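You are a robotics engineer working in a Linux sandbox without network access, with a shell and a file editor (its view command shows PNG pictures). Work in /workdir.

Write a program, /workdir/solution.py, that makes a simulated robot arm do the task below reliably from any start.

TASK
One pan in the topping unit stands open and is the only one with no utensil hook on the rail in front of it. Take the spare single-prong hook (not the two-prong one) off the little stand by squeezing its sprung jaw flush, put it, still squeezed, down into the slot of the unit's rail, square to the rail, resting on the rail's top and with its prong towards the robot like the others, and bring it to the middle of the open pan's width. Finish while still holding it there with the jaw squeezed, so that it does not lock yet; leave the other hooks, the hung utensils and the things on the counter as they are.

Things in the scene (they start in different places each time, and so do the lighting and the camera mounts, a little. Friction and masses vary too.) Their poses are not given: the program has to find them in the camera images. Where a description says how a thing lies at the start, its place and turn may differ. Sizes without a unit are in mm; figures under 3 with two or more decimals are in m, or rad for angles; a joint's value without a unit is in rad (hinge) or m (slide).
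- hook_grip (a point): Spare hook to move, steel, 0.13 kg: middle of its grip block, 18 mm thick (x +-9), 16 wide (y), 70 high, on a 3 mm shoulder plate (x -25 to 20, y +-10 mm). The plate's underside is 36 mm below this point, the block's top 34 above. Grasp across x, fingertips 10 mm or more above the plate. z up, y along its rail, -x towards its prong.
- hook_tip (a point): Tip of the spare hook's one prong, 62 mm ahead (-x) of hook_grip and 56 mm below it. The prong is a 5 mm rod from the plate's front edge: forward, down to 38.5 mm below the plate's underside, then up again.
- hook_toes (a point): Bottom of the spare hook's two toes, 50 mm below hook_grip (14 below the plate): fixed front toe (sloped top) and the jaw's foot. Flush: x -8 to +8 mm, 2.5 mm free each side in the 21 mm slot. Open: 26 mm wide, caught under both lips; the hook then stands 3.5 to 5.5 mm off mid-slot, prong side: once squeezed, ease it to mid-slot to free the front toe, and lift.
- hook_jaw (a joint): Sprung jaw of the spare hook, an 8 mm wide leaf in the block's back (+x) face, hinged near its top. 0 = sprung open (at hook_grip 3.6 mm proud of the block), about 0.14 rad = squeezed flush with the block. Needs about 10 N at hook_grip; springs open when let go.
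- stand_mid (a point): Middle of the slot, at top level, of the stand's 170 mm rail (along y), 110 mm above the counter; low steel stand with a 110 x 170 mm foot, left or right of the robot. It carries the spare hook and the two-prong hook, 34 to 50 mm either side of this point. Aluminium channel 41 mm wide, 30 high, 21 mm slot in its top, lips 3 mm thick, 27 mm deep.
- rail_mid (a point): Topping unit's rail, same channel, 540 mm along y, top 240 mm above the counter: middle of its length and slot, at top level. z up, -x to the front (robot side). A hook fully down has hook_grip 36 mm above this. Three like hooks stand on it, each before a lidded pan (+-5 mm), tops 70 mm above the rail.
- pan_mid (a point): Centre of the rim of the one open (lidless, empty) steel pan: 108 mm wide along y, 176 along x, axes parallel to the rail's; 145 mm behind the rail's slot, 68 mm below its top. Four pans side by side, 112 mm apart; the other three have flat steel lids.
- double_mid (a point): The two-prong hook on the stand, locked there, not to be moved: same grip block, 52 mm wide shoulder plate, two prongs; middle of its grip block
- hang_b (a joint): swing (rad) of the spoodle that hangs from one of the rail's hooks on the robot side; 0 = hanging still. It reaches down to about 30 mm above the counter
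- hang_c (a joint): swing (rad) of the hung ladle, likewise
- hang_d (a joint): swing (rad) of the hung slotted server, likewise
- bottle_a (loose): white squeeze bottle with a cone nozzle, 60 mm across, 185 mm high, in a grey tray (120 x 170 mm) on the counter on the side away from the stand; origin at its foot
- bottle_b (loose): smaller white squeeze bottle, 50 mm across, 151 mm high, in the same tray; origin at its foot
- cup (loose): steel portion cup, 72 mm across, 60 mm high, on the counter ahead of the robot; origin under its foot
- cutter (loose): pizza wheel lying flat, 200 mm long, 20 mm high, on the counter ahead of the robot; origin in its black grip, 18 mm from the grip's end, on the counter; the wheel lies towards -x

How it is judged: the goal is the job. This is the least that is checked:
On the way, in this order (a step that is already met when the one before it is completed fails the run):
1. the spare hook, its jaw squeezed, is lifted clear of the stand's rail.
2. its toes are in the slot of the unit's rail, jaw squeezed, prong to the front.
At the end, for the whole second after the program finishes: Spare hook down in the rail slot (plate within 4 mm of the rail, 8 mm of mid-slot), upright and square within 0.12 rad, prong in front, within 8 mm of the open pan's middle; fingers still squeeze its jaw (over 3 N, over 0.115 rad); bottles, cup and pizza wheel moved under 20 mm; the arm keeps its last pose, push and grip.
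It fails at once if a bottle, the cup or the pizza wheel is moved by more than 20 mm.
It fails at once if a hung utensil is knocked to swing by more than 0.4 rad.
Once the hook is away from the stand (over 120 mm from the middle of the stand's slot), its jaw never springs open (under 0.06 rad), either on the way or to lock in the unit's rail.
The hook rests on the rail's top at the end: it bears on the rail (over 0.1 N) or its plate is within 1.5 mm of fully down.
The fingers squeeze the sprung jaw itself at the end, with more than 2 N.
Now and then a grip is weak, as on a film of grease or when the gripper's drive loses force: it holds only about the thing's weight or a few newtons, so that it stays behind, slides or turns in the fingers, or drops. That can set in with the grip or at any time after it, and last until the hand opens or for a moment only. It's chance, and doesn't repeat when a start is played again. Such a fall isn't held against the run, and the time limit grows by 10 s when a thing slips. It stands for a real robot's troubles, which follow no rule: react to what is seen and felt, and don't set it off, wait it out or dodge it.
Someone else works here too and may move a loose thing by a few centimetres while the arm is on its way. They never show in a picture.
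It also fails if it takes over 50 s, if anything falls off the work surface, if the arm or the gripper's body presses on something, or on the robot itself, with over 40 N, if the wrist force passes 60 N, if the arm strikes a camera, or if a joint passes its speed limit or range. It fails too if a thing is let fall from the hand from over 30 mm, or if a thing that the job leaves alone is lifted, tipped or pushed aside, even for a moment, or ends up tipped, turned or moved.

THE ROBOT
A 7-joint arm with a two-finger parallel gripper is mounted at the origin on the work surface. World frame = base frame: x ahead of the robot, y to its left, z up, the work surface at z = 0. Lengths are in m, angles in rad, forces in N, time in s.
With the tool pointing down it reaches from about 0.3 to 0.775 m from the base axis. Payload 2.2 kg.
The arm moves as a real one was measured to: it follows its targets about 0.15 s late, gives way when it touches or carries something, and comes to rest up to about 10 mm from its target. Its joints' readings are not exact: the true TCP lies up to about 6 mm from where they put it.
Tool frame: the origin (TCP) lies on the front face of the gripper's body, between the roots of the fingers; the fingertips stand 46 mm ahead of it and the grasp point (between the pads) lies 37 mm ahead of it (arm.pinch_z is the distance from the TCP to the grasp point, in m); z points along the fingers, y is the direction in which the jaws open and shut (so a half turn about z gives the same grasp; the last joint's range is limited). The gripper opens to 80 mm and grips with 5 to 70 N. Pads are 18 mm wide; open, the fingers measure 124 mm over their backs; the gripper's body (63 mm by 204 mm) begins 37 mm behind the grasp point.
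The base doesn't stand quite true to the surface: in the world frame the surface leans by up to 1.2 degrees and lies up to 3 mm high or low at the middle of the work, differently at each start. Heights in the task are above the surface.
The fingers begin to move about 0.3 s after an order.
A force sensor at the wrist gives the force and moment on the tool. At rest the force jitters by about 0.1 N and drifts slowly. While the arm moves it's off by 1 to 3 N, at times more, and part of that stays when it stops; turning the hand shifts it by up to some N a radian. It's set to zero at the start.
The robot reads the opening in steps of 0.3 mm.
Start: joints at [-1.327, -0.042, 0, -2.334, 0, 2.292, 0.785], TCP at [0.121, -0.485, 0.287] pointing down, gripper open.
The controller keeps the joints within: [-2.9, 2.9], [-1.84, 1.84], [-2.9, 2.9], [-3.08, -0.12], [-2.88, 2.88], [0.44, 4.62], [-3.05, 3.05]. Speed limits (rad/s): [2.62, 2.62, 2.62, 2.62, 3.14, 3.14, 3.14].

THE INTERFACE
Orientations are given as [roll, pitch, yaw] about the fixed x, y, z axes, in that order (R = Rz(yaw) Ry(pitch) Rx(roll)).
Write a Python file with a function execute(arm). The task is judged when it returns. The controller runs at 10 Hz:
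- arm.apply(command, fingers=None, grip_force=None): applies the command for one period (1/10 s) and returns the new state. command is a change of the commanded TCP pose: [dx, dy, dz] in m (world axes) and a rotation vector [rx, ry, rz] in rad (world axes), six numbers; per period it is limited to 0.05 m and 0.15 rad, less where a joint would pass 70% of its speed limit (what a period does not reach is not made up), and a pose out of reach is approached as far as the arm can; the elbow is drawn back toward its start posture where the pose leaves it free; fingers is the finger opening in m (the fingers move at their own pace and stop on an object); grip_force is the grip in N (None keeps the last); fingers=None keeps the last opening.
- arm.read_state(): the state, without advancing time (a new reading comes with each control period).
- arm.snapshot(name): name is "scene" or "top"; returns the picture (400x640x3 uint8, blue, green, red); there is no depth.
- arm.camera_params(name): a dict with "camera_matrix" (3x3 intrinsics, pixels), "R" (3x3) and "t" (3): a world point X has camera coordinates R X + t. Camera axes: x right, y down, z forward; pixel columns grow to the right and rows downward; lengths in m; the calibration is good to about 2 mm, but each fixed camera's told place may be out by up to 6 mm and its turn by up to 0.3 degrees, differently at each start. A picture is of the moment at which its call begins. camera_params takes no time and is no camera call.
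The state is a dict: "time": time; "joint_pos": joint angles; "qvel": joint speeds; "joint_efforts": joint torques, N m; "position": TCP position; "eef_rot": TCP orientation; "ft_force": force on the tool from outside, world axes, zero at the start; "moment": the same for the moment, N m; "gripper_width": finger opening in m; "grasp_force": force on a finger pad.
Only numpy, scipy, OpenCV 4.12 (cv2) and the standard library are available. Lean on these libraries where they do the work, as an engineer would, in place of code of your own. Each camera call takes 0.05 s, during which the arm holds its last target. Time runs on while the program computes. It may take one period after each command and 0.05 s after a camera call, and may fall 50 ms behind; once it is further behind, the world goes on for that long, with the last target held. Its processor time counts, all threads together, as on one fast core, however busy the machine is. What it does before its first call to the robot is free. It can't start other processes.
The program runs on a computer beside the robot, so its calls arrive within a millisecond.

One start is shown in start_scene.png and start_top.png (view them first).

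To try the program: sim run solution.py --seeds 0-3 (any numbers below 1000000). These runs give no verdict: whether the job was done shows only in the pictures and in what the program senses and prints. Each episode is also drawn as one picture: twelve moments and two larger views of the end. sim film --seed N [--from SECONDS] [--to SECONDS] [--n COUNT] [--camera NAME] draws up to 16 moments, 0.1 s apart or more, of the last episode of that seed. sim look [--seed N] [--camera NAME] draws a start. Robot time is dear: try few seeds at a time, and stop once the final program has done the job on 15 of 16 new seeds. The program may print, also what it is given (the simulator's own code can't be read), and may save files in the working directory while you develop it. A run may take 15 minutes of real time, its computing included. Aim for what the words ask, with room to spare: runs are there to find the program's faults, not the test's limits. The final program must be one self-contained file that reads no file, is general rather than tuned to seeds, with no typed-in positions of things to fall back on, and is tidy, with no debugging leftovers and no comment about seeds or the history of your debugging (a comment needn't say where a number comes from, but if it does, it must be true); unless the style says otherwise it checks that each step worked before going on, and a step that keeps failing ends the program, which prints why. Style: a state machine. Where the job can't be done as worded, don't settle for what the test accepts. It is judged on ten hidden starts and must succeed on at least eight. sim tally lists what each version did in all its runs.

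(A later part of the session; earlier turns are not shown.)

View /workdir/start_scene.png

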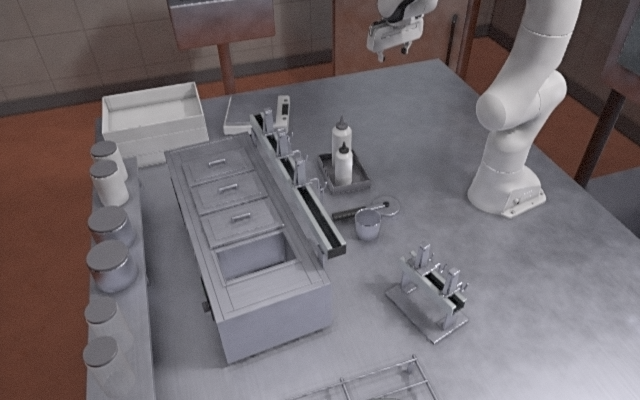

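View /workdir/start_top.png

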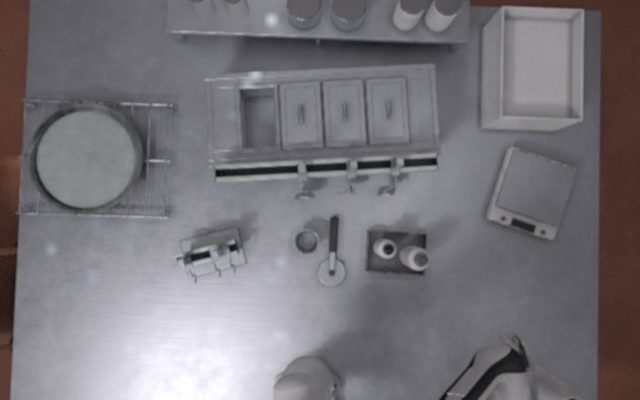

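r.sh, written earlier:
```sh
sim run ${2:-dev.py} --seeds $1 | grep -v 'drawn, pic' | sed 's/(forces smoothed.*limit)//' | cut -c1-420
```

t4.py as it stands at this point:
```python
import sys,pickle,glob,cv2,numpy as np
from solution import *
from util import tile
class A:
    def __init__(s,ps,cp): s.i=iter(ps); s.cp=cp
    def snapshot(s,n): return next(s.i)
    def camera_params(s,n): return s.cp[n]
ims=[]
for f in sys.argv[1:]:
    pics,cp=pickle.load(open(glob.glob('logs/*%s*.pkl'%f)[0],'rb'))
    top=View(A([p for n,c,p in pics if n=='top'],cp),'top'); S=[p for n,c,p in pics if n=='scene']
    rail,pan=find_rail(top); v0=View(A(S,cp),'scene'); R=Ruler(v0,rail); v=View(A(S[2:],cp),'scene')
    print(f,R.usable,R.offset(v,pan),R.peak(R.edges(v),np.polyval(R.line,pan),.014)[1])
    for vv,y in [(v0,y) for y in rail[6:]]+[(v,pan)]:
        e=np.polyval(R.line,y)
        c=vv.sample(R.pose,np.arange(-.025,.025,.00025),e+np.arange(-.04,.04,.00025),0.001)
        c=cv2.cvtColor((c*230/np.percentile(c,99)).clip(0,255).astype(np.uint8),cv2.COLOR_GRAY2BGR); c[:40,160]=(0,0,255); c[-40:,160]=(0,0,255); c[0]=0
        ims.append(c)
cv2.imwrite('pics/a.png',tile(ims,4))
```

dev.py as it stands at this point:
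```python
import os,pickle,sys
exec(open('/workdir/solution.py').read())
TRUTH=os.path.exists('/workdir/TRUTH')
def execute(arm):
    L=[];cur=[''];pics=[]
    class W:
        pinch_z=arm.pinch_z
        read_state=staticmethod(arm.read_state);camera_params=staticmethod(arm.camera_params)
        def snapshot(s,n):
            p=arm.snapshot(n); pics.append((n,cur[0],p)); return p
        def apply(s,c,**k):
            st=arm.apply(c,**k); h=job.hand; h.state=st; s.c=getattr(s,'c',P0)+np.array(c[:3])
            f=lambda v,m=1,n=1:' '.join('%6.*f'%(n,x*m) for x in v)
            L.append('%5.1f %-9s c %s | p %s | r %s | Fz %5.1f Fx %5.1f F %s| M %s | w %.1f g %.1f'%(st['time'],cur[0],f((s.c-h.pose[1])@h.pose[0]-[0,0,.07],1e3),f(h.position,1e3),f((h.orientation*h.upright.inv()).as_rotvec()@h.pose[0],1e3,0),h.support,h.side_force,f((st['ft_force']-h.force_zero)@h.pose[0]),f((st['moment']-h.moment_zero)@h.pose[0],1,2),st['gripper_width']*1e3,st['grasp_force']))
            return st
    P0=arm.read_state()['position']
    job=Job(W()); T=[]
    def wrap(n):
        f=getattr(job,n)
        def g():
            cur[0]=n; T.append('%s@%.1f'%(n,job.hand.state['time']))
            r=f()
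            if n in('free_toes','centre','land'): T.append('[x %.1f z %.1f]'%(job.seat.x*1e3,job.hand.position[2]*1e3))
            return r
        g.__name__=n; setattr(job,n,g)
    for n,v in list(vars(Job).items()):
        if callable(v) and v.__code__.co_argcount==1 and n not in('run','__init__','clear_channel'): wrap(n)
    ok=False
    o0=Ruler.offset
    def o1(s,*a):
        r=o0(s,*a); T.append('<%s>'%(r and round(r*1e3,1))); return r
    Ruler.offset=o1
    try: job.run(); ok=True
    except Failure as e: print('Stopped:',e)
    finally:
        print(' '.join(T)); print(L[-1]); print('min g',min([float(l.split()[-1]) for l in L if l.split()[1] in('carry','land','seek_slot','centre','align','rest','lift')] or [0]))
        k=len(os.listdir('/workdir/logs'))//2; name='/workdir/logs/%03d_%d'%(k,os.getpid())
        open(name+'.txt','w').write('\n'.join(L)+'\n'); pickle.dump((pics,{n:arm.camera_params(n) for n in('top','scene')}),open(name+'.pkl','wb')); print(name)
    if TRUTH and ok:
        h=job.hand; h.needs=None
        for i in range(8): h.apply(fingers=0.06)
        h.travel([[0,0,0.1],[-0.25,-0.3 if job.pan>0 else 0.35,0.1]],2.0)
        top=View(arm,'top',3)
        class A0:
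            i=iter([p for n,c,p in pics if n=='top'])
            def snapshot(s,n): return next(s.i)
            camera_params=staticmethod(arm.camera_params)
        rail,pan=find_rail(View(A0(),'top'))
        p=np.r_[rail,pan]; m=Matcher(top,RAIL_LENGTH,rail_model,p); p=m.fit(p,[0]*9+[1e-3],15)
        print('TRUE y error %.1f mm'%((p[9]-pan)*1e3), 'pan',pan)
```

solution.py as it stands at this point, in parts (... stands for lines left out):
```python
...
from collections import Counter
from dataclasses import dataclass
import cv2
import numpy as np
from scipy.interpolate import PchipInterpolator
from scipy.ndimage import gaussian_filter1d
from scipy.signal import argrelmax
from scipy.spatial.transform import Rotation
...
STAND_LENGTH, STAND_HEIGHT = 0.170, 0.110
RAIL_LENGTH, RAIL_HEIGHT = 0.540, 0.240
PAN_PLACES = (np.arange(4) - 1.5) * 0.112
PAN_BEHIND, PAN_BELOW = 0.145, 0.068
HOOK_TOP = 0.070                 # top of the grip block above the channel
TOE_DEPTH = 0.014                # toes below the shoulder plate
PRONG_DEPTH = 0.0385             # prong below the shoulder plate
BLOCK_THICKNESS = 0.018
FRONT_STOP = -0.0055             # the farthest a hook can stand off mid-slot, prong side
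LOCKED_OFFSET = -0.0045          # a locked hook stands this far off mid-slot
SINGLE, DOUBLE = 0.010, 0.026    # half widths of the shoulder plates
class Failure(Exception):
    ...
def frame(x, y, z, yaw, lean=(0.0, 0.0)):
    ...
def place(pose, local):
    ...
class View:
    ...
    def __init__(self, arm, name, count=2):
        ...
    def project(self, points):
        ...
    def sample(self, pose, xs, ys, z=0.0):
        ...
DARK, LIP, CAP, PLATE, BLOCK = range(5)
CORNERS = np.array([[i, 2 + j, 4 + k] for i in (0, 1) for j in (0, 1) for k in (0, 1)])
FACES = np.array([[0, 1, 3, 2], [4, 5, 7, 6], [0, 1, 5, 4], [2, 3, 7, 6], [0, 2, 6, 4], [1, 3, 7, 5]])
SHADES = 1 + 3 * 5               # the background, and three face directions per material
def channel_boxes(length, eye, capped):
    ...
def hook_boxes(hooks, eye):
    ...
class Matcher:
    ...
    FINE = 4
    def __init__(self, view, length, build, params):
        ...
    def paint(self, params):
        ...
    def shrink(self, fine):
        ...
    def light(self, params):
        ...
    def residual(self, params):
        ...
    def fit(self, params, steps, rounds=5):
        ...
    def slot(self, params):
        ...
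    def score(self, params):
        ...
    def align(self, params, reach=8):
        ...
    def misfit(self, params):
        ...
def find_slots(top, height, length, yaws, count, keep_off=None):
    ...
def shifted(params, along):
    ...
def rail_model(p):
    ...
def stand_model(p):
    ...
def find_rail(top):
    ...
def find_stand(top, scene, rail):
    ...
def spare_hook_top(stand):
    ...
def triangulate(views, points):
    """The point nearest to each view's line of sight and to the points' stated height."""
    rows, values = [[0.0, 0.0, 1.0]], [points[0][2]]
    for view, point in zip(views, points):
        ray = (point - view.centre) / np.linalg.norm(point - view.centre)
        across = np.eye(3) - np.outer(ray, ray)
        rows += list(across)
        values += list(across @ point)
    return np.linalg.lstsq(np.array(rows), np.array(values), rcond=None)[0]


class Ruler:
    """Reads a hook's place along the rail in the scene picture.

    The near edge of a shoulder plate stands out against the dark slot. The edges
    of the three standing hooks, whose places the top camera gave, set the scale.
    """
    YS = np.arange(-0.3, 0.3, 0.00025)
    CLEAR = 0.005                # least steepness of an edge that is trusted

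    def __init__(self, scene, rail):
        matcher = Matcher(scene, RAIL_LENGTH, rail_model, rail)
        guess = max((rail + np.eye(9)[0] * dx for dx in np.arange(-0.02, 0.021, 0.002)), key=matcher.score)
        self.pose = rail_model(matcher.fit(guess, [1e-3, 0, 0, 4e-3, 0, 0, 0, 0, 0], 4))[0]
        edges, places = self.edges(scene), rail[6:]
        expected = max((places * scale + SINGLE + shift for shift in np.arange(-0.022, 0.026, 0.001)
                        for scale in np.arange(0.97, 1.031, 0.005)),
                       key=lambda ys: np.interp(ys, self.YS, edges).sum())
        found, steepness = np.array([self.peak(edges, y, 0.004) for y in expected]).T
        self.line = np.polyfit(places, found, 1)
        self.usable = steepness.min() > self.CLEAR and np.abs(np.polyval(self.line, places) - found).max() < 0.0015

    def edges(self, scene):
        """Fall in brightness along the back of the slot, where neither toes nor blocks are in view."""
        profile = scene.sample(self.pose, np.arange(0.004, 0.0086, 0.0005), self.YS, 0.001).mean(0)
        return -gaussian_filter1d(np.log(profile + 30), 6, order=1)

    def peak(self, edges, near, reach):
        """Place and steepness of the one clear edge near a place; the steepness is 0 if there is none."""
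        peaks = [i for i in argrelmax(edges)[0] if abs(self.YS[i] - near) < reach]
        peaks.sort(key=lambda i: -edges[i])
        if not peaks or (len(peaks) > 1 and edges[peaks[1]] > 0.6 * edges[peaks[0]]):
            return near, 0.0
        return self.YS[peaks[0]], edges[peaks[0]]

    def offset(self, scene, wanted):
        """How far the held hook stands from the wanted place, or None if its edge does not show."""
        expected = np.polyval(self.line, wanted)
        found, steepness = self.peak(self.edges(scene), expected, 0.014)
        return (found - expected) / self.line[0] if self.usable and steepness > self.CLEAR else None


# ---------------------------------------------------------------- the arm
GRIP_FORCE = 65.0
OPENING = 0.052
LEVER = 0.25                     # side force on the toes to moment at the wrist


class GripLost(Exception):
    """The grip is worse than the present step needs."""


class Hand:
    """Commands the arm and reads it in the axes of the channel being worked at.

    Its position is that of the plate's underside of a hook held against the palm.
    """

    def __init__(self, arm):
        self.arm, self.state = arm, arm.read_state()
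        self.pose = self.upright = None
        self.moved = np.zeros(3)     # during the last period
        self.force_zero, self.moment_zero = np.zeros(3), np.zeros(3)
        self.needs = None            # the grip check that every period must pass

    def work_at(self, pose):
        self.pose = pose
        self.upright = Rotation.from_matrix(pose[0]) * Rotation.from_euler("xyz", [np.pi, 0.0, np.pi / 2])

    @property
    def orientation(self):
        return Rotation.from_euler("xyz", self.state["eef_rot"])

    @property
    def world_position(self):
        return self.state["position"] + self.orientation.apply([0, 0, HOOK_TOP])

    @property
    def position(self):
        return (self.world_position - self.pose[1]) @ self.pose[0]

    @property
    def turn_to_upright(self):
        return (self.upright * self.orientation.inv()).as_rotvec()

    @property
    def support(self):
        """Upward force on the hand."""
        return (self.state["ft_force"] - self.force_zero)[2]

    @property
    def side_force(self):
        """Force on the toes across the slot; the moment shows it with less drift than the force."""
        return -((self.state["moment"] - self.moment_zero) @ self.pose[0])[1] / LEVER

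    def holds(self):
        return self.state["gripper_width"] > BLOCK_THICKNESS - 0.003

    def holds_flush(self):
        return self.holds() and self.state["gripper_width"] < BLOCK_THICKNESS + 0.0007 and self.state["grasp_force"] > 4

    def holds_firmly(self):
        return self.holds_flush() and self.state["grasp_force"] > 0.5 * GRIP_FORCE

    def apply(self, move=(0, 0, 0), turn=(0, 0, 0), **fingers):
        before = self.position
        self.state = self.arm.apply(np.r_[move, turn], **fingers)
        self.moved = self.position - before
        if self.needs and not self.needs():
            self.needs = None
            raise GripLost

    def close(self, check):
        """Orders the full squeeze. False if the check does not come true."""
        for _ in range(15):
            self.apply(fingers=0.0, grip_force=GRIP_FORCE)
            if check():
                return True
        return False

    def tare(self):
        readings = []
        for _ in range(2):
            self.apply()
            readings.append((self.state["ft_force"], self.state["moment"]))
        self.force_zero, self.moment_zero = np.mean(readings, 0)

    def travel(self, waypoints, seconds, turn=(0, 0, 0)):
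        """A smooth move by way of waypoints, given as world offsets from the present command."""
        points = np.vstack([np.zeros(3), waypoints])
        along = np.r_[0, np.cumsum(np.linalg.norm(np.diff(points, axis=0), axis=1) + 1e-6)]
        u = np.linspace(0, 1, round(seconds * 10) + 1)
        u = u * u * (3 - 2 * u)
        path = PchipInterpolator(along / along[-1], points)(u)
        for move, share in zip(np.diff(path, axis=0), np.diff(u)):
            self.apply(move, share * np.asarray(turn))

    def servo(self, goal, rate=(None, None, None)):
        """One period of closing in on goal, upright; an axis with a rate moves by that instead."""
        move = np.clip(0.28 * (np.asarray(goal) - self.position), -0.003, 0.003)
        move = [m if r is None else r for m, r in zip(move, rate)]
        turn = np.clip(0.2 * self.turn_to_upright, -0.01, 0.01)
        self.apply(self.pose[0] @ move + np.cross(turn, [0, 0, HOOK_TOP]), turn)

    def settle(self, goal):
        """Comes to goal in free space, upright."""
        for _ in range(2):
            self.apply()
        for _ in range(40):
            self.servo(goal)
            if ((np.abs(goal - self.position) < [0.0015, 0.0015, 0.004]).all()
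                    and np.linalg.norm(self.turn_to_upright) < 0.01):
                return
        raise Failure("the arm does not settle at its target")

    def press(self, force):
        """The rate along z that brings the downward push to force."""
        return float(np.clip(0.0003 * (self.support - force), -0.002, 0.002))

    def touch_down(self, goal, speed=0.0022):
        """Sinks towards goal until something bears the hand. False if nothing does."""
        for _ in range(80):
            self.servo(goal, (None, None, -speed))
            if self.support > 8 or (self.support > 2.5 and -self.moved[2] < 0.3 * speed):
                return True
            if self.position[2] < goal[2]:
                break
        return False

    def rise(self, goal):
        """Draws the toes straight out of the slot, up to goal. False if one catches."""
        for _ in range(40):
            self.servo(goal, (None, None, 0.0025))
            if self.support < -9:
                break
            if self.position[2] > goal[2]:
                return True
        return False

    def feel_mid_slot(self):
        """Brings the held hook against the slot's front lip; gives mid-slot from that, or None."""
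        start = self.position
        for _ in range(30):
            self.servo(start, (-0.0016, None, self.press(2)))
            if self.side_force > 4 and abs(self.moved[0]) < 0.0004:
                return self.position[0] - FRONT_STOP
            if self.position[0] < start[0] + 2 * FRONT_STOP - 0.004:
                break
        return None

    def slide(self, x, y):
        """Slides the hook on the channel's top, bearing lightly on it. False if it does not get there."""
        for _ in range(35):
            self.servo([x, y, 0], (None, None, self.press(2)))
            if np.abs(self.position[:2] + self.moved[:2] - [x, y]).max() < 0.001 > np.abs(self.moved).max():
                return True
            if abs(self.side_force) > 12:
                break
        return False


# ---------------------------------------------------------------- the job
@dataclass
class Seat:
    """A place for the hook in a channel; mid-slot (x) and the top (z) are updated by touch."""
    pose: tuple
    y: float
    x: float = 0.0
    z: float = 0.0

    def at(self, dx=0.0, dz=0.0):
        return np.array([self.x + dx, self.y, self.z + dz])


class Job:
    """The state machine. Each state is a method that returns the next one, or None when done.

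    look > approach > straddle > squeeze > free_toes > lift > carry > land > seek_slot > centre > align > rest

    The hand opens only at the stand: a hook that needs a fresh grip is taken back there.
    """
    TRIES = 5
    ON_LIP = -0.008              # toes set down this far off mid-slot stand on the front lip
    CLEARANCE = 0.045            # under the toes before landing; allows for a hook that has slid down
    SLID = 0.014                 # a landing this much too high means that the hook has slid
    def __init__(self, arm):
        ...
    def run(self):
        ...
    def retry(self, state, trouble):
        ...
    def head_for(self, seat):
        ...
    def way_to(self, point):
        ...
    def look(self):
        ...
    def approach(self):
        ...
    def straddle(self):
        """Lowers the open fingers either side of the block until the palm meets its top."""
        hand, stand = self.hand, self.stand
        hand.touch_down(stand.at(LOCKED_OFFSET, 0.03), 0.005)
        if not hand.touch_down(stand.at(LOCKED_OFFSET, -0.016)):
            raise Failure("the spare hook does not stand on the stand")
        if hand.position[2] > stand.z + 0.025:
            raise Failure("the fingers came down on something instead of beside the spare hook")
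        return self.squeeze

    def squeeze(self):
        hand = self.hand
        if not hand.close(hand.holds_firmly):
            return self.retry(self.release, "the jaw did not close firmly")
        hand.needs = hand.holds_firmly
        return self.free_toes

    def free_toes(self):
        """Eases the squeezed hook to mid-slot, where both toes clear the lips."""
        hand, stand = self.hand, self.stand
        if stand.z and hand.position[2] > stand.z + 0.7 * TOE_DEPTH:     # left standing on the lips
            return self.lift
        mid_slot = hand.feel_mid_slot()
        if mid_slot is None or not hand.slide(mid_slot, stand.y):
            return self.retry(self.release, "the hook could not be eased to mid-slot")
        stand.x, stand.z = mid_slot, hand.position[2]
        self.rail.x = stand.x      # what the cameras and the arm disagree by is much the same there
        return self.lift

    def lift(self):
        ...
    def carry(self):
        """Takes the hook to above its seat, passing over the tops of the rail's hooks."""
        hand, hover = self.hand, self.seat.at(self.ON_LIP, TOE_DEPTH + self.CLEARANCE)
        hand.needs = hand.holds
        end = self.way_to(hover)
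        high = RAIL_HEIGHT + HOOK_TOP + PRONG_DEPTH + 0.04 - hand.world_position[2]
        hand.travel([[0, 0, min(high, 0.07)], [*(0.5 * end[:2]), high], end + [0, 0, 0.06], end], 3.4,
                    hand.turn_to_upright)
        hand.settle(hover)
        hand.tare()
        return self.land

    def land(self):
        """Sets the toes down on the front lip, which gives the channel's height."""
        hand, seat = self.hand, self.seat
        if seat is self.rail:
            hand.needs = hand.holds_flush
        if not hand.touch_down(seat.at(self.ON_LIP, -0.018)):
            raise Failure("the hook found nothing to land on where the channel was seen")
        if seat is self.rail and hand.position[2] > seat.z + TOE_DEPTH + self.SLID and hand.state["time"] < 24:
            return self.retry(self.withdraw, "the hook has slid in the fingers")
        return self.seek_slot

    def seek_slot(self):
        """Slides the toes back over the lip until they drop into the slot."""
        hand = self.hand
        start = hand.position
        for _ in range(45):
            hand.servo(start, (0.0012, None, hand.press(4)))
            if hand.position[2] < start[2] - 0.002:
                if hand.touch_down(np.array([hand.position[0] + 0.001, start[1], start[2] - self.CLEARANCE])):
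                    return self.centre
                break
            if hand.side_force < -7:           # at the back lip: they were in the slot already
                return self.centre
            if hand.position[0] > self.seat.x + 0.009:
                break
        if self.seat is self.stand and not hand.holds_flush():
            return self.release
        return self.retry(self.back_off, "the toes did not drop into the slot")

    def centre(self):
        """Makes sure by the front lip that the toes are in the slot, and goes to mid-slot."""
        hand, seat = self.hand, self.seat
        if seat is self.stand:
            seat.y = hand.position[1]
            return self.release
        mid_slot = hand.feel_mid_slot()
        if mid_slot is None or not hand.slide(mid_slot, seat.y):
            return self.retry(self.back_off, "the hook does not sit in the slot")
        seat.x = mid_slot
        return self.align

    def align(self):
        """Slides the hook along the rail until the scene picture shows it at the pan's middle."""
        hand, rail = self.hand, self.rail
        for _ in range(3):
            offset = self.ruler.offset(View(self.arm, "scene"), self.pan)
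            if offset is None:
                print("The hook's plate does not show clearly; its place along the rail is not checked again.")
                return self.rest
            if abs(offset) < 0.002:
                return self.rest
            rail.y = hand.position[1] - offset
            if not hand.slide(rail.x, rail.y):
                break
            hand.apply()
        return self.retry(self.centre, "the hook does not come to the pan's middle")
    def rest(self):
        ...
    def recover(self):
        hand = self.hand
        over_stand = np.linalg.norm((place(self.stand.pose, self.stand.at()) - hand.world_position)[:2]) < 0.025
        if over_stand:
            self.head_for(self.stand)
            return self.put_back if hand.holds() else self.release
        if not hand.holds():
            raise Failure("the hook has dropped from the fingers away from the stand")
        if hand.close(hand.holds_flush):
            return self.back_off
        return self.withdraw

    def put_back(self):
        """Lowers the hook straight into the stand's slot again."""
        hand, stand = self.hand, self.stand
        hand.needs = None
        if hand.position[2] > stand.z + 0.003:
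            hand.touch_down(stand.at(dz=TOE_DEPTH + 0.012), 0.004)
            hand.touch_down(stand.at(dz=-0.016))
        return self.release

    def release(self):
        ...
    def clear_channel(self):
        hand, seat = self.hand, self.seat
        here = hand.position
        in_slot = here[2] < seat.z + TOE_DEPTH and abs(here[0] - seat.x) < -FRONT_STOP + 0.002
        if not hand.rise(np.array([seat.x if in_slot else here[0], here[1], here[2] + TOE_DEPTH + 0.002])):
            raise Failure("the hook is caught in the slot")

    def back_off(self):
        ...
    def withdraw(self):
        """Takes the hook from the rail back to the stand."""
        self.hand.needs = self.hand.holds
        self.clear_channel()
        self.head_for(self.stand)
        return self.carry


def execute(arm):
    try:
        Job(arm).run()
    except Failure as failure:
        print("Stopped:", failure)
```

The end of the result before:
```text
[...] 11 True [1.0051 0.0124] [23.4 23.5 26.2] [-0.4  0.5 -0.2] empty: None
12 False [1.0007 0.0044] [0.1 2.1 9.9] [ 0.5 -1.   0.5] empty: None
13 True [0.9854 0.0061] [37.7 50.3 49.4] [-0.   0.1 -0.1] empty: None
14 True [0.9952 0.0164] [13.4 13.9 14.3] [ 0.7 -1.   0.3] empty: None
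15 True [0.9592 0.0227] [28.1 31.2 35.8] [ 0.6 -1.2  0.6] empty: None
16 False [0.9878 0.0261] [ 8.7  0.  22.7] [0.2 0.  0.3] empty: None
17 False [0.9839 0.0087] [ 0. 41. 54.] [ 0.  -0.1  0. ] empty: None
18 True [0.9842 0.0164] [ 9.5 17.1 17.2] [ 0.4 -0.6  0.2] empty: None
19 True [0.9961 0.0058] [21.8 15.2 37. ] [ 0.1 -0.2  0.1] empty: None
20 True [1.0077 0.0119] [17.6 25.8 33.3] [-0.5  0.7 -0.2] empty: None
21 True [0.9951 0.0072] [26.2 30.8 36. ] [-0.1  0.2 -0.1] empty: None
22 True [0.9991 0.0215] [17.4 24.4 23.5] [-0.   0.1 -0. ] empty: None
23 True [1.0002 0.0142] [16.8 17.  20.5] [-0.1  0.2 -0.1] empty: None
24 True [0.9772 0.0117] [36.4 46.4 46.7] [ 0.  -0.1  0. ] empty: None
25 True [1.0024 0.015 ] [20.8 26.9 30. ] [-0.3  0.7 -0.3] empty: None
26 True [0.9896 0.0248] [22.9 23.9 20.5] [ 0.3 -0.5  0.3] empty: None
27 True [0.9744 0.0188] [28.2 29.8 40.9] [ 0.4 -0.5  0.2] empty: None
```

```bash
cd /workdir; sh r.sh 10-21 | grep -v peaks | grep -v printed
```

```text
seed 10: ran (28.4 s, 1.75 s of it while the program computed)
    23.7 s: the hook rests in the rail before the open pan, squeezed.
    look@0.0 approach@0.0 straddle@5.6 squeeze@7.4 free_toes@8.1 [x 5.5 z 6.8] lift@9.9 carry@12.1 land@16.6 [x 5.5 z 18.1] seek_slot@18.7 centre@20.1 [x 5.0 z 4.2] align@23.0 <0.6> rest@23.0
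     23.7 rest      c    9.1   56.4   -2.0 | p    5.9   56.2    4.1 | r     -0      1     -3 | Fz   6.2 Fx  -1.4 F   -1.1   -0.1    6.2| M  -0.06   0.35  -0.00 | w 17.2 g 65.0
    min g 65.0
    /workdir/logs/010_18035
    TRUE y error 0.3 mm pan 0.056
seed 11: ran (30.25 s, 1.7 s of it while the program computed)
    The hook's plate does not show clearly; its place along the rail is not checked again.
    25.6 s: the hook rests in the rail before the open pan, squeezed.
    look@0.0 approach@0.0 straddle@5.5 squeeze@7.6 free_toes@8.3 [x 3.4 z -0.2] lift@10.8 carry@13.0 land@17.5 [x 3.4 z 13.8] seek_slot@19.8 centre@21.4 [x 5.1 z 0.2] align@24.8 <None> rest@24.8
     25.6 rest      c    6.8   56.9   -6.1 | p    6.0   56.0    0.1 | r     -1     -2     -2 | Fz   6.5 Fx  -0.6 F   -1.1   -0.3    6.5| M  -0.06   0.16  -0.01 | w 17.2 g 65.0
    min g 65.0
    /workdir/logs/012_18037
    TRUE y error -0.3 mm pan 0.056
seed 12: ran (30.43 s, 1.78 s of it while the program computed)
    The hook's plate does not show clearly; its place along the rail is not checked again.
    25.7 s: the hook rests in the rail before the open pan, squeezed.
    look@0.0 approach@0.0 straddle@5.7 squeeze@7.6 free_toes@8.3 [x -1.9 z 3.4] lift@11.4 carry@13.6 land@18.3 [x -1.9 z 16.8] seek_slot@20.6 centre@22.3 [x 2.8 z 3.6] align@25.0 <None> rest@25.0
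     25.7 rest      c    5.7  172.3   -2.5 | p    3.5  168.6    3.4 | r      0     -1      0 | Fz   6.0 Fx  -0.9 F   -1.5   -0.7    6.0| M  -0.15   0.22   0.00 | w 17.2 g 64.9
    min g 64.9
    /workdir/logs/011_18034
    TRUE y error 0.4 mm pan 0.168
seed 13: ran (34.02 s, 1.87 s of it while the program computed)
    8.8 s: the grip gave way in step 'free_toes'
    29.3 s: the hook rests in the rail before the open pan, squeezed.
    look@0.0 approach@0.0 straddle@5.7 squeeze@7.8 free_toes@8.5 recover@8.8 put_back@8.8 release@8.8 straddle@10.7 squeeze@11.8 free_toes@12.5 [x 1.8 z 1.3] lift@15.2 carry@17.4 land@21.9 [x 1.8 z 16.1] seek_slot@24.1 centre@24.9 [x 0.2 z 2.5] align@27.9 <2.8> <-1.8> rest@28.5
     29.3 rest      c    2.4  -59.0   -4.2 | p    0.7  -58.4    2.2 | r      0      1     -3 | Fz   6.3 Fx  -0.9 F   -0.6    0.3    6.3| M   0.00   0.22  -0.01 | w 17.2 g 65.1
    min g 65.1
    /workdir/logs/013_18036
    TRUE y error 0.5 mm pan -0.056
seed 14: ran (33.07 s, 1.72 s of it while the program computed)
    The hook's plate does not show clearly; its place along the rail is not checked again.
    28.4 s: the hook rests in the rail before the open pan, squeezed.
    look@0.0 approach@0.0 straddle@5.6 squeeze@7.7 free_toes@8.4 [x 3.9 z 0.9] lift@10.9 carry@13.1 land@17.6 [x 3.9 z 3.4] seek_slot@20.4 centre@22.1 [x -0.3 z 3.5] align@27.4 <None> rest@27.4
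     28.4 rest      c   -1.0   56.2   -4.2 | p    0.5   56.1    3.3 | r     -1      1     -0 | Fz   6.3 Fx   1.1 F    0.7   -0.2    6.3| M  -0.11  -0.29   0.01 | w 17.2 g 65.0
    min g 65.0
    /workdir/logs/014_19255
    TRUE y error 3.6 mm pan 0.056
seed 15: ran (32.61 s, 1.66 s of it while the program computed)
    28.0 s: the hook rests in the rail before the open pan, squeezed.
    look@0.0 approach@0.0 straddle@5.6 squeeze@7.6 free_toes@8.3 [x 4.9 z 3.2] lift@10.3 carry@12.5 land@17.0 [x 4.9 z -0.7] seek_slot@19.9 centre@21.9 [x 2.3 z -0.6] align@27.1 <1.8> rest@27.1
     28.0 rest      c    1.5 -168.4   -7.5 | p    3.1 -168.1   -0.7 | r      0      1      0 | Fz   6.0 Fx   0.8 F    0.1    0.3    6.0| M  -0.05  -0.20  -0.00 | w 17.2 g 65.0
    min g 65.0
    /workdir/logs/015_19267
    TRUE y error 0.8 mm pan -0.168
seed 16: ran (29.02 s, 1.88 s of it while the program computed)
    The hook's plate does not show clearly; its place along the rail is not checked again.
    24.3 s: the hook rests in the rail before the open pan, squeezed.
    look@0.0 approach@0.0 straddle@5.9 squeeze@7.4 free_toes@8.1 [x 3.8 z 11.8] lift@9.9 carry@12.1 land@16.6 [x 3.8 z 18.7] seek_slot@18.7 centre@20.1 [x 4.5 z 4.8] align@23.6 <None> rest@23.6
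     24.3 rest      c    6.5  170.6   -1.1 | p    5.5  168.2    4.6 | r     -1     -0      1 | Fz   6.1 Fx  -0.9 F   -1.2   -0.1    6.1| M  -0.02   0.23  -0.01 | w 17.2 g 64.9
    min g 64.9
    /workdir/logs/016_20094
    TRUE y error 1.9 mm pan 0.168
seed 17: ran (29.22 s, 1.88 s of it while the program computed)
    24.5 s: the hook rests in the rail before the open pan, squeezed.
    look@0.0 approach@0.0 straddle@5.7 squeeze@7.6 free_toes@8.3 [x 5.4 z 6.6] lift@10.4 carry@12.6 land@17.1 [x 5.4 z 19.4] seek_slot@19.1 centre@20.4 [x 4.9 z 5.7] align@23.8 <1.2> rest@23.8
     24.5 rest      c    7.2   55.9   -0.3 | p    5.9   56.1    5.6 | r     -1     -1     -1 | Fz   6.0 Fx  -0.5 F   -0.8   -0.3    6.0| M  -0.09   0.12  -0.01 | w 17.5 g 65.0
    min g 65.0
    /workdir/logs/017_20368
    TRUE y error 0.6 mm pan 0.056
seed 18: ran (30.3 s, 1.75 s of it while the program computed)
    The hook's plate does not show clearly; its place along the rail is not checked again.
    25.6 s: the hook rests in the rail before the open pan, squeezed.
    look@0.0 approach@0.0 straddle@5.5 squeeze@7.5 free_toes@8.2 [x -0.5 z 2.5] lift@11.2 carry@13.4 land@18.0 [x -0.5 z 20.2] seek_slot@20.0 centre@21.5 [x 0.3 z 6.7] align@24.9 <None> rest@24.9
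     25.6 rest      c    2.0   58.8    0.5 | p    1.2   56.1    6.6 | r     -1     -1      0 | Fz   6.1 Fx  -0.2 F   -0.7   -0.1    6.1| M  -0.09   0.06  -0.02 | w 17.2 g 64.9
    min g 64.9
    /workdir/logs/018_21069
    TRUE y error -1.4 mm pan 0.056
seed 19: ran (32.08 s, 1.83 s of it while the program computed)
    27.4 s: the hook rests in the rail before the open pan, squeezed.
    look@0.0 approach@0.0 straddle@5.7 squeeze@7.7 free_toes@8.4 [x 0.9 z 2.1] lift@12.1 carry@14.3 land@18.8 [x 0.9 z 16.7] seek_slot@21.0 centre@22.4 [x 0.6 z 3.0] align@25.7 <7.6> <-0.5> rest@26.6
     27.4 rest      c    2.1 -177.4   -3.5 | p    0.5 -176.0    2.8 | r     -1      1    -13 | Fz   6.2 Fx  -0.7 F   -1.0    0.2    6.2| M   0.03   0.17  -0.01 | w 17.2 g 65.0
    min g 65.0
    /workdir/logs/019_21668
    TRUE y error -5.0 mm pan -0.168
seed 20: ran (30.66 s, 1.91 s of it while the program computed)
    The hook's plate does not show clearly; its place along the rail is not checked again.
    25.9 s: the hook rests in the rail before the open pan, squeezed.
    look@0.0 approach@0.0 straddle@5.7 squeeze@7.9 free_toes@8.6 [x 3.3 z 0.0] lift@10.9 carry@13.1 land@17.6 [x 3.3 z 16.6] seek_slot@19.8 centre@21.0 [x 2.3 z 3.0] align@24.4 <3.8> <None> rest@25.1
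     25.9 rest      c    3.9   51.8   -3.7 | p    2.7   53.2    3.0 | r      3      1     -5 | Fz   6.4 Fx  -0.8 F   -1.0    0.3    6.4| M   0.08   0.20  -0.01 | w 17.2 g 65.0
    min g 65.0
    /workdir/logs/020_21672
    TRUE y error 2.2 mm pan 0.056
seed 21: ran (30.46 s, 1.91 s of it while the program computed)
    25.7 s: the hook rests in the rail before the open pan, squeezed.
    look@0.0 approach@0.0 straddle@5.6 squeeze@7.8 free_toes@8.5 [x -2.0 z 0.5] lift@11.5 carry@13.7 land@18.2 [x -2.0 z 16.2] seek_slot@20.4 centre@21.9 [x -2.6 z 2.4] align@25.0 <1.6> rest@25.0
     25.7 rest      c    1.4   56.7   -3.8 | p   -1.8   56.3    2.2 | r     -1      1     -4 | Fz   6.2 Fx  -1.3 F   -1.0    0.1    6.2| M  -0.08   0.33  -0.02 | w 17.2 g 65.0
    min g 65.0
    /workdir/logs/021_22149
    TRUE y error 0.8 mm pan 0.056
12 run
```

```bash
cd /workdir; cat >> t4.py <<'E'
E
python3 - <<'E'
s=open('t4.py').read()
s=s.replace("        ims.append(c)","""        g=R.edges(vv); w=np.interp(e+np.arange(-.04,.04,.00025),R.YS,g)
        cv2.polylines(c,[np.stack([np.arange(320),60-w*1500],1).astype(np.int32)],False,(0,255,0))
        ims.append(c)""")
open('t4.py','w').write(s)
E
python3 t4.py 18037 18034 19255 20094 21069 21668 21672 10516; grep -A6 ' 8.5 ' logs/013_18036.txt
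```

View /workdir/pics/a.png

```text
18037 True None 0.0
18034 False None 0.023955517
19255 True None 0.0
20094 False None 0.010412252
21069 True None 0.0
21668 True 0.00757661092419141 0.030150212
21672 True 0.0037923829172938697 0.01577985
10516 True None 0.0
  8.5 squeeze   c   -2.7  -36.2   -7.8 | p   -1.5  -38.5    1.2 | r      5    -13     -1 | Fz  11.0 Fx  -1.5 F   -0.5   -0.3   11.0| M  -0.24   0.38  -0.01 | w 17.2 g 65.2
  8.6 free_toes c   -4.1  -36.2   -5.8 | p   -1.5  -38.5    1.2 | r      5    -13     -1 | Fz  10.5 Fx  -0.8 F    0.0   -0.9   10.5| M  -0.38   0.19   0.02 | w 17.2 g 65.1
  8.7 free_toes c   -5.6  -36.1   -3.8 | p   -1.5  -38.4    1.2 | r      5    -13     -1 | Fz   9.4 Fx  -0.1 F    0.9   -0.4    9.4| M  -0.21   0.03   0.03 | w 17.2 g 48.7
  8.8 free_toes c   -7.0  -36.1   -1.8 | p   -1.9  -37.9    1.2 | r      5    -13      0 | Fz   5.1 Fx   0.9 F    1.2   -0.6    5.1| M  -0.13  -0.23   0.01 | w 19.1 g 4.7
  8.9 release   c   -7.0  -36.1   -1.8 | p   -2.2  -37.3    1.2 | r      5    -13      2 | Fz   6.0 Fx   1.6 F    1.7   -1.0    6.0| M  -0.26  -0.40   0.01 | w 19.4 g 4.3
  9.0 release   c   -7.0  -36.1   -1.8 | p   -2.2  -37.4    1.2 | r      5    -13      2 | Fz   5.6 Fx   1.3 F    1.6   -0.6    5.6| M  -0.17  -0.34   0.03 | w 19.4 g 4.3
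  9.1 release   c   -7.0  -36.1   -1.8 | p   -2.2  -37.4    1.2 | r      5    -13      2 | Fz   5.4 Fx   1.4 F    1.7   -0.8    5.4| M  -0.19  -0.35   0.00 | w 19.4 g 4.3
```

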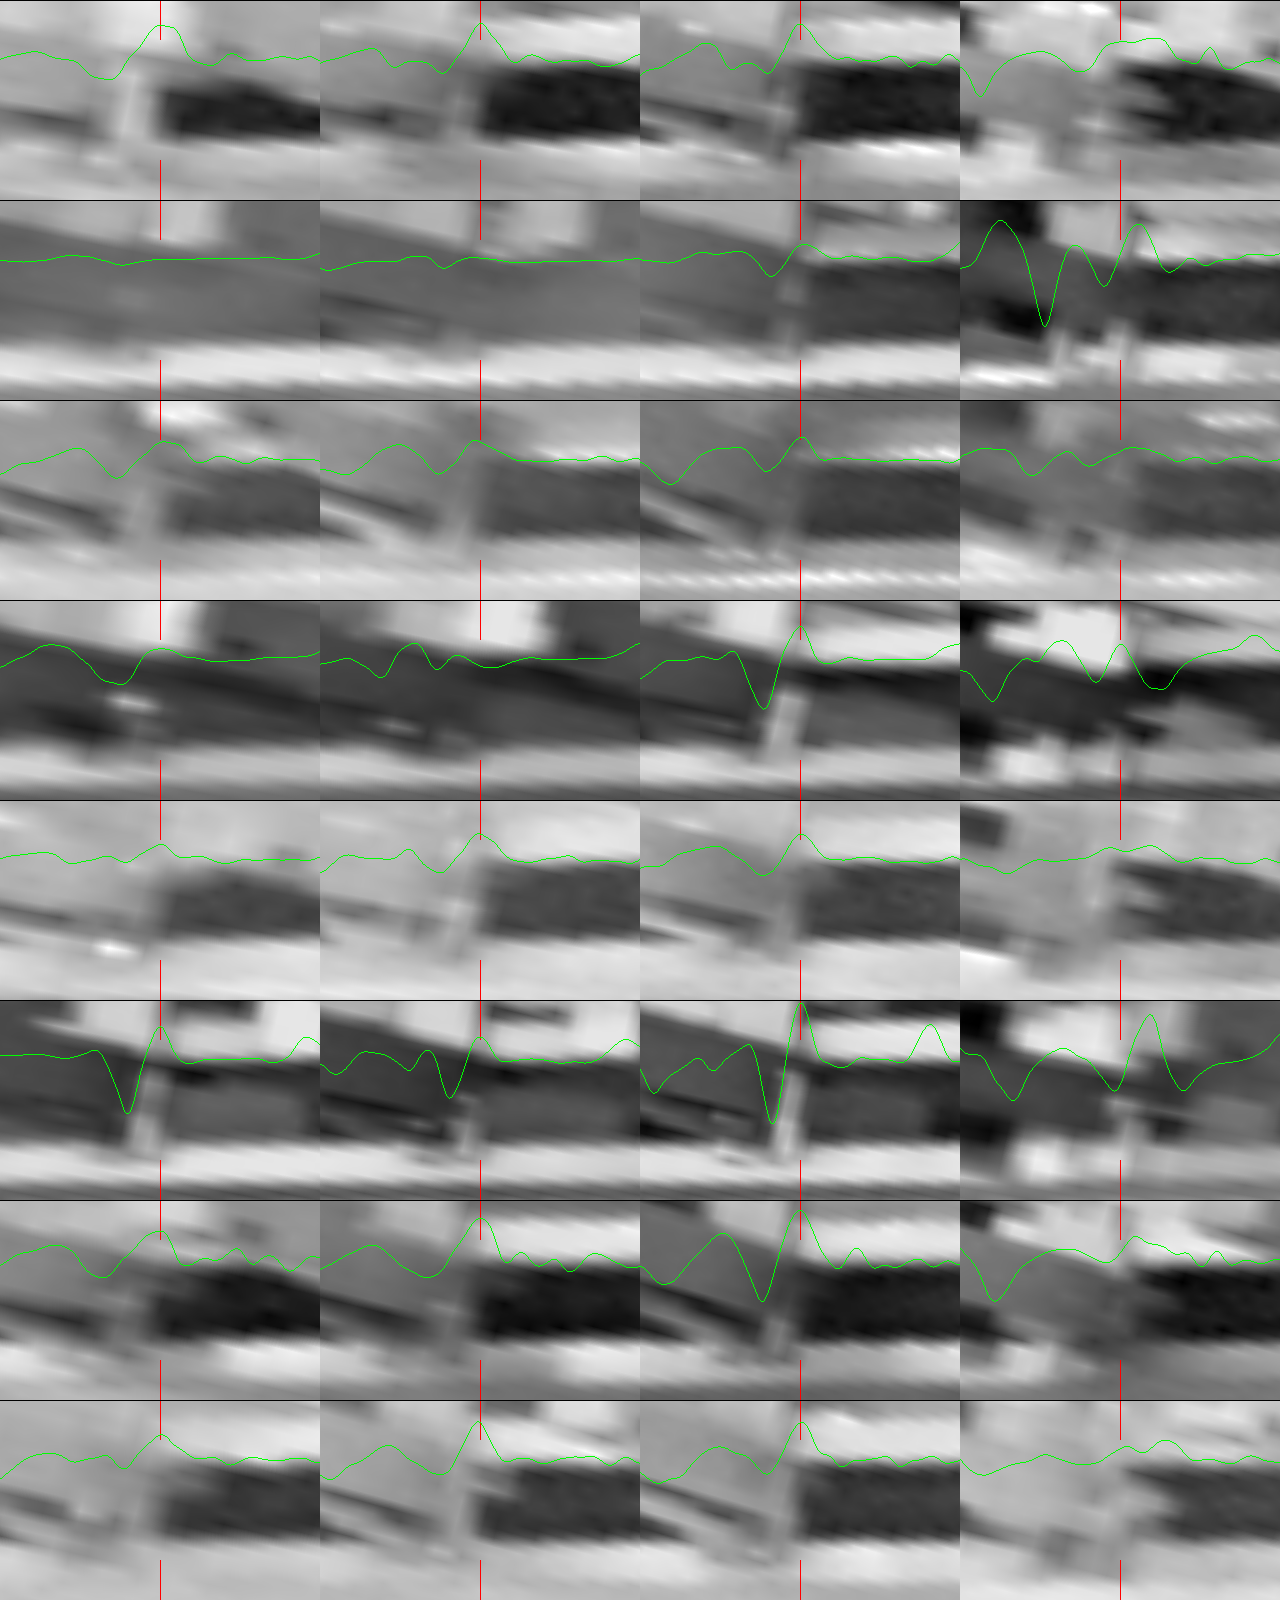

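```bash
cd /workdir; python3 - <<'E'
s=open('solution.py').read()
def R(a,b):
    global s
    assert s.count(a)==1,a
    s=s.replace(a,b)
R('''    def close(self, check):
        """Orders the full squeeze. False if the check does not come true."""
        for _ in range(15):
            self.apply(fingers=0.0, grip_force=GRIP_FORCE)''','''    def close(self, check, periods):
        """Orders the full squeeze, easing any downward push. False if the check does not come true."""
        for _ in range(periods):
            self.apply([0, 0, max(self.press(5), 0)], fingers=0.0, grip_force=GRIP_FORCE)''')
R("hand.close(hand.holds_firmly)","hand.close(hand.holds_firmly, 15)")
R("hand.close(hand.holds_flush)","hand.close(hand.holds_flush, 4)")
a=s.index("    def touch_down"); b=s.index("    def rise")
s=s[:a]+'''    def touch_down(self, goal, expected):
        """Sinks towards goal until something bears the hand, slowly near the expected height.

        False if nothing does.
        """
        for _ in range(80):
            speed = 0.0045 if self.position[2] > expected + 0.024 else 0.0022
            self.servo(goal, (None, None, -speed))
            if self.support > 8 or (self.support > 2.5 and -self.moved[2] < 0.0007):
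                return True
            if self.position[2] < goal[2]:
                break
        return False

'''+s[b:]
R("(-0.0016, None, self.press(2))","(-0.002, None, self.press(2))")
a=s.index("    def slide"); b=s.index("# ---------------------------------------------------------------- the job")
s=s[:a]+'''    def slide(self, goal, tolerance):
        """Slides the hook off the front lip to goal (x, y), bearing lightly on the channel's top."""
        for _ in range(3):       # the soft arm is still wound up against the lip
            self.servo([*goal, 0], (0.003, None, self.press(2)))
        for _ in range(35):
            self.servo([*goal, 0], (None, None, self.press(2)))
            miss = np.abs(self.position[:2] + self.moved[:2] - goal)
            if (miss < tolerance).all() and np.abs(self.moved).max() < 0.001:
                return True
            if abs(self.side_force) > 12:
                break
        return False


'''+s[b:]
R("hand.slide(mid_slot, stand.y)","hand.slide([mid_slot, stand.y], [0.001, 0.004])")
R('''        hand.touch_down(stand.at(LOCKED_OFFSET, 0.03), 0.005)
        if not hand.touch_down(stand.at(LOCKED_OFFSET, -0.016)):''','''        if not hand.touch_down(stand.at(LOCKED_OFFSET, -0.016), stand.z):''')
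R("hand.touch_down(seat.at(self.ON_LIP, -0.018))","hand.touch_down(seat.at(self.ON_LIP, -0.018), seat.z + TOE_DEPTH)")
R('''                if hand.touch_down(np.array([hand.position[0] + 0.001, start[1], start[2] - self.CLEARANCE])):''','''                below = np.array([hand.position[0] + 0.001, start[1], start[2] - self.CLEARANCE])
                if hand.touch_down(below, start[2]):''')
R('''            hand.touch_down(stand.at(dz=TOE_DEPTH + 0.012), 0.004)
            hand.touch_down(stand.at(dz=-0.016))''','''            hand.touch_down(stand.at(dz=-0.016), stand.z + TOE_DEPTH)''')
R("ON_LIP = -0.008 ","ON_LIP = -0.010 ")
R("end], 3.4,","end], 2.9,")
a=s.index("    def centre"); b=s.index("    def rest")
s=s[:a]+'''    def centre(self):
        """Makes sure by the front lip that the toes are in the slot, then slides to the pan's middle."""
        hand, seat = self.hand, self.seat
        if seat is self.stand:
            seat.y = hand.position[1]
            return self.release
        mid_slot = hand.feel_mid_slot()
        if mid_slot is None:
            return self.retry(self.back_off, "the hook does not sit in the slot")
        seat.x, seat.z = mid_slot, hand.position[2]
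        # Against the front lip the hook shows just as the locked ones do. Picture and
        # arm are about equally sure of its place, so the picture has a limited say.
        offset = self.ruler.offset(View(self.arm, "scene"), self.pan)
        if offset is None:
            print("The hook's plate does not show clearly; going by the first pictures.")
        else:
            seat.y = self.pan + np.clip(0.7 * (hand.position[1] - offset - self.pan), -0.005, 0.005)
        if not hand.slide([seat.x, seat.y], [0.002, 0.001]):
            return self.retry(self.centre, "the hook does not come to the pan's middle")
        return self.rest

'''+s[b:]
R("centre > align > rest","centre > rest")
R('''        here = hand.position
        in_slot''','''        here = hand.position
        if here[2] > seat.z + self.CLEARANCE:
            return
        in_slot''')
open('solution.py','w').write(s)
d=open('dev.py').read()
d=d.replace("            st=arm.apply(c,**k);","""            if FAULT and FAULT[0]==cur[0] and not hasattr(s,'weak'):
                s.n=getattr(s,'n',0)+1
                if s.n>=int(FAULT[1]): s.weak=True; print('inject',job.hand.state['time'])
            if getattr(s,'weak',False):
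                if k.get('fingers',0)>0.04: s.weak=False
                else: k['grip_force']=5
            st=arm.apply(c,**k);""").replace("def execute(arm):","FAULT=globals().get('FAULT')\ndef execute(arm):")
d=d.replace("T.append('<%s>'%(r and round(r*1e3,1)))","T.append('<%s at %.1f>'%(r and round(r*1e3,1),(job.hand.position[1]-job.pan)*1e3))").replace("'pan',pan)","'pan',pan,'hand y',round(yend,1))").replace("h=job.hand; h.needs=None","h=job.hand; h.needs=None; yend=(h.position[1]-job.pan)*1e3")
open('dev.py','w').write(d)
for n,f in (('fa',('lift',15)),('fb',('carry',15)),('fc',('centre',8))):
    open(n+'.py','w').write("FAULT=%r\nexec(open('/workdir/dev.py').read())\n"%(f,))
E
sed -i 's/420/900/; s/| cut/| grep -v printed | cut/' r.sh; sh r.sh 19 fa.py; sh r.sh 11 fb.py; sh r.sh 18 fc.py
```

```text
seed 19: ran (39.36 s, 1.81 s of it while the program computed)
  peaks : {'wrist_N': 9.28, 'joint_speed': 0.4}
    inject 12.0833
    12.2 s: the grip gave way in step 'lift'
    34.6 s: the hook rests in the rail before the open pan, squeezed.
    look@0.0 approach@0.0 straddle@5.6 squeeze@7.6 free_toes@8.3 [x 0.9 z 2.2] lift@10.7 recover@12.2 put_back@12.2 release@14.4 straddle@17.8 squeeze@18.8 free_toes@19.5 [x 0.5 z 2.3] lift@22.6 carry@24.8 land@28.8 [x 0.5 z 16.9] seek_slot@30.3 centre@31.7 <-9.3 at 0.4> [x 0.1 z 3.4] rest@34.0
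     34.6 rest      c    4.0 -163.9   -2.1 | p    1.3 -162.6    3.2 | r      4     -2     -1 | Fz   6.3 Fx  -1.2 F   -0.8    0.7    6.3| M  -0.01   0.30  -0.02 | w 17.2 g 64.7
    min g 5.0
    /workdir/logs/022_31036
    TRUE y error 8.8 mm pan -0.168 hand y 5.4
1 run
seed 11: ran (47.33 s, 1.68 s of it while the program computed)
  peaks : {'wrist_N': 6.82, 'joint_speed': 0.33}
    inject 13.375
    16.0 s: the grip gave way in step 'land'
    42.7 s: the hook rests in the rail before the open pan, squeezed.
    look@0.0 approach@0.0 straddle@5.5 squeeze@7.5 free_toes@8.2 [x 3.0 z -0.0] lift@9.8 carry@12.0 land@15.9 recover@16.0 withdraw@16.4 carry@16.4 land@20.3 [x 3.0 z 13.8] seek_slot@22.0 centre@23.7 [x 3.0 z 0.1] release@23.7 straddle@26.1 squeeze@27.3 free_toes@28.0 [x 3.1 z -0.2] lift@30.4 carry@32.6 land@36.5 [x 3.1 z 13.9] seek_slot@38.2 centre@39.9 <-0.6 at 0.5> [x 4.9 z 0.3] rest@42.2
     42.7 rest      c    8.9   58.2   -4.7 | p    6.1   56.7    0.1 | r     -1     -5     -1 | Fz   6.1 Fx  -1.7 F   -1.4   -0.2    6.1| M  -0.10   0.42  -0.03 | w 17.2 g 64.6
    min g 5.0
    /workdir/logs/023_32136
    TRUE y error -0.7 mm pan 0.056 hand y 0.7
1 run
seed 18: stopped at 50.00 s: out of time (50.0 s, 1.32 s of it while the program computed)
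  peaks : {'wrist_N': 8.73, 'joint_speed': 0.33}
    8.5 s: the grip gave way in step 'free_toes'
    inject 25.3167
    25.8 s: the grip gave way in step 'centre'
    look@0.0 approach@0.0 straddle@5.5 squeeze@7.5 free_toes@8.2 recover@8.5 put_back@8.5 release@8.5 straddle@10.7 squeeze@12.0 free_toes@12.7 [x -0.6 z 2.5] lift@15.3 carry@17.5 land@21.6 [x -0.6 z 20.2] seek_slot@23.0 centre@24.6 <-6.2 at -0.2> recover@25.8 withdraw@26.2 carry@27.2 land@31.2 [x -0.6 z 16.7] seek_slot@32.9 centre@34.5 [x -0.6 z 2.9] release@34.5 straddle@38.1 squeeze@39.2 free_toes@39.9 [x -0.8 z 2.6] lift@42.0 carry@44.2 land@48.2 [x -0.8 z 20.3] seek_slot@49.9
     49.9 land      c   -7.4   61.6   14.6 | p  -10.2   59.8   20.3 | r     -5     -3      1 | Fz   4.2 Fx  -1.1 F   -0.6    0.0    4.2| M  -0.06   0.27   0.01 | w 17.2 g 64.9
    min g 4.8
1 run
```

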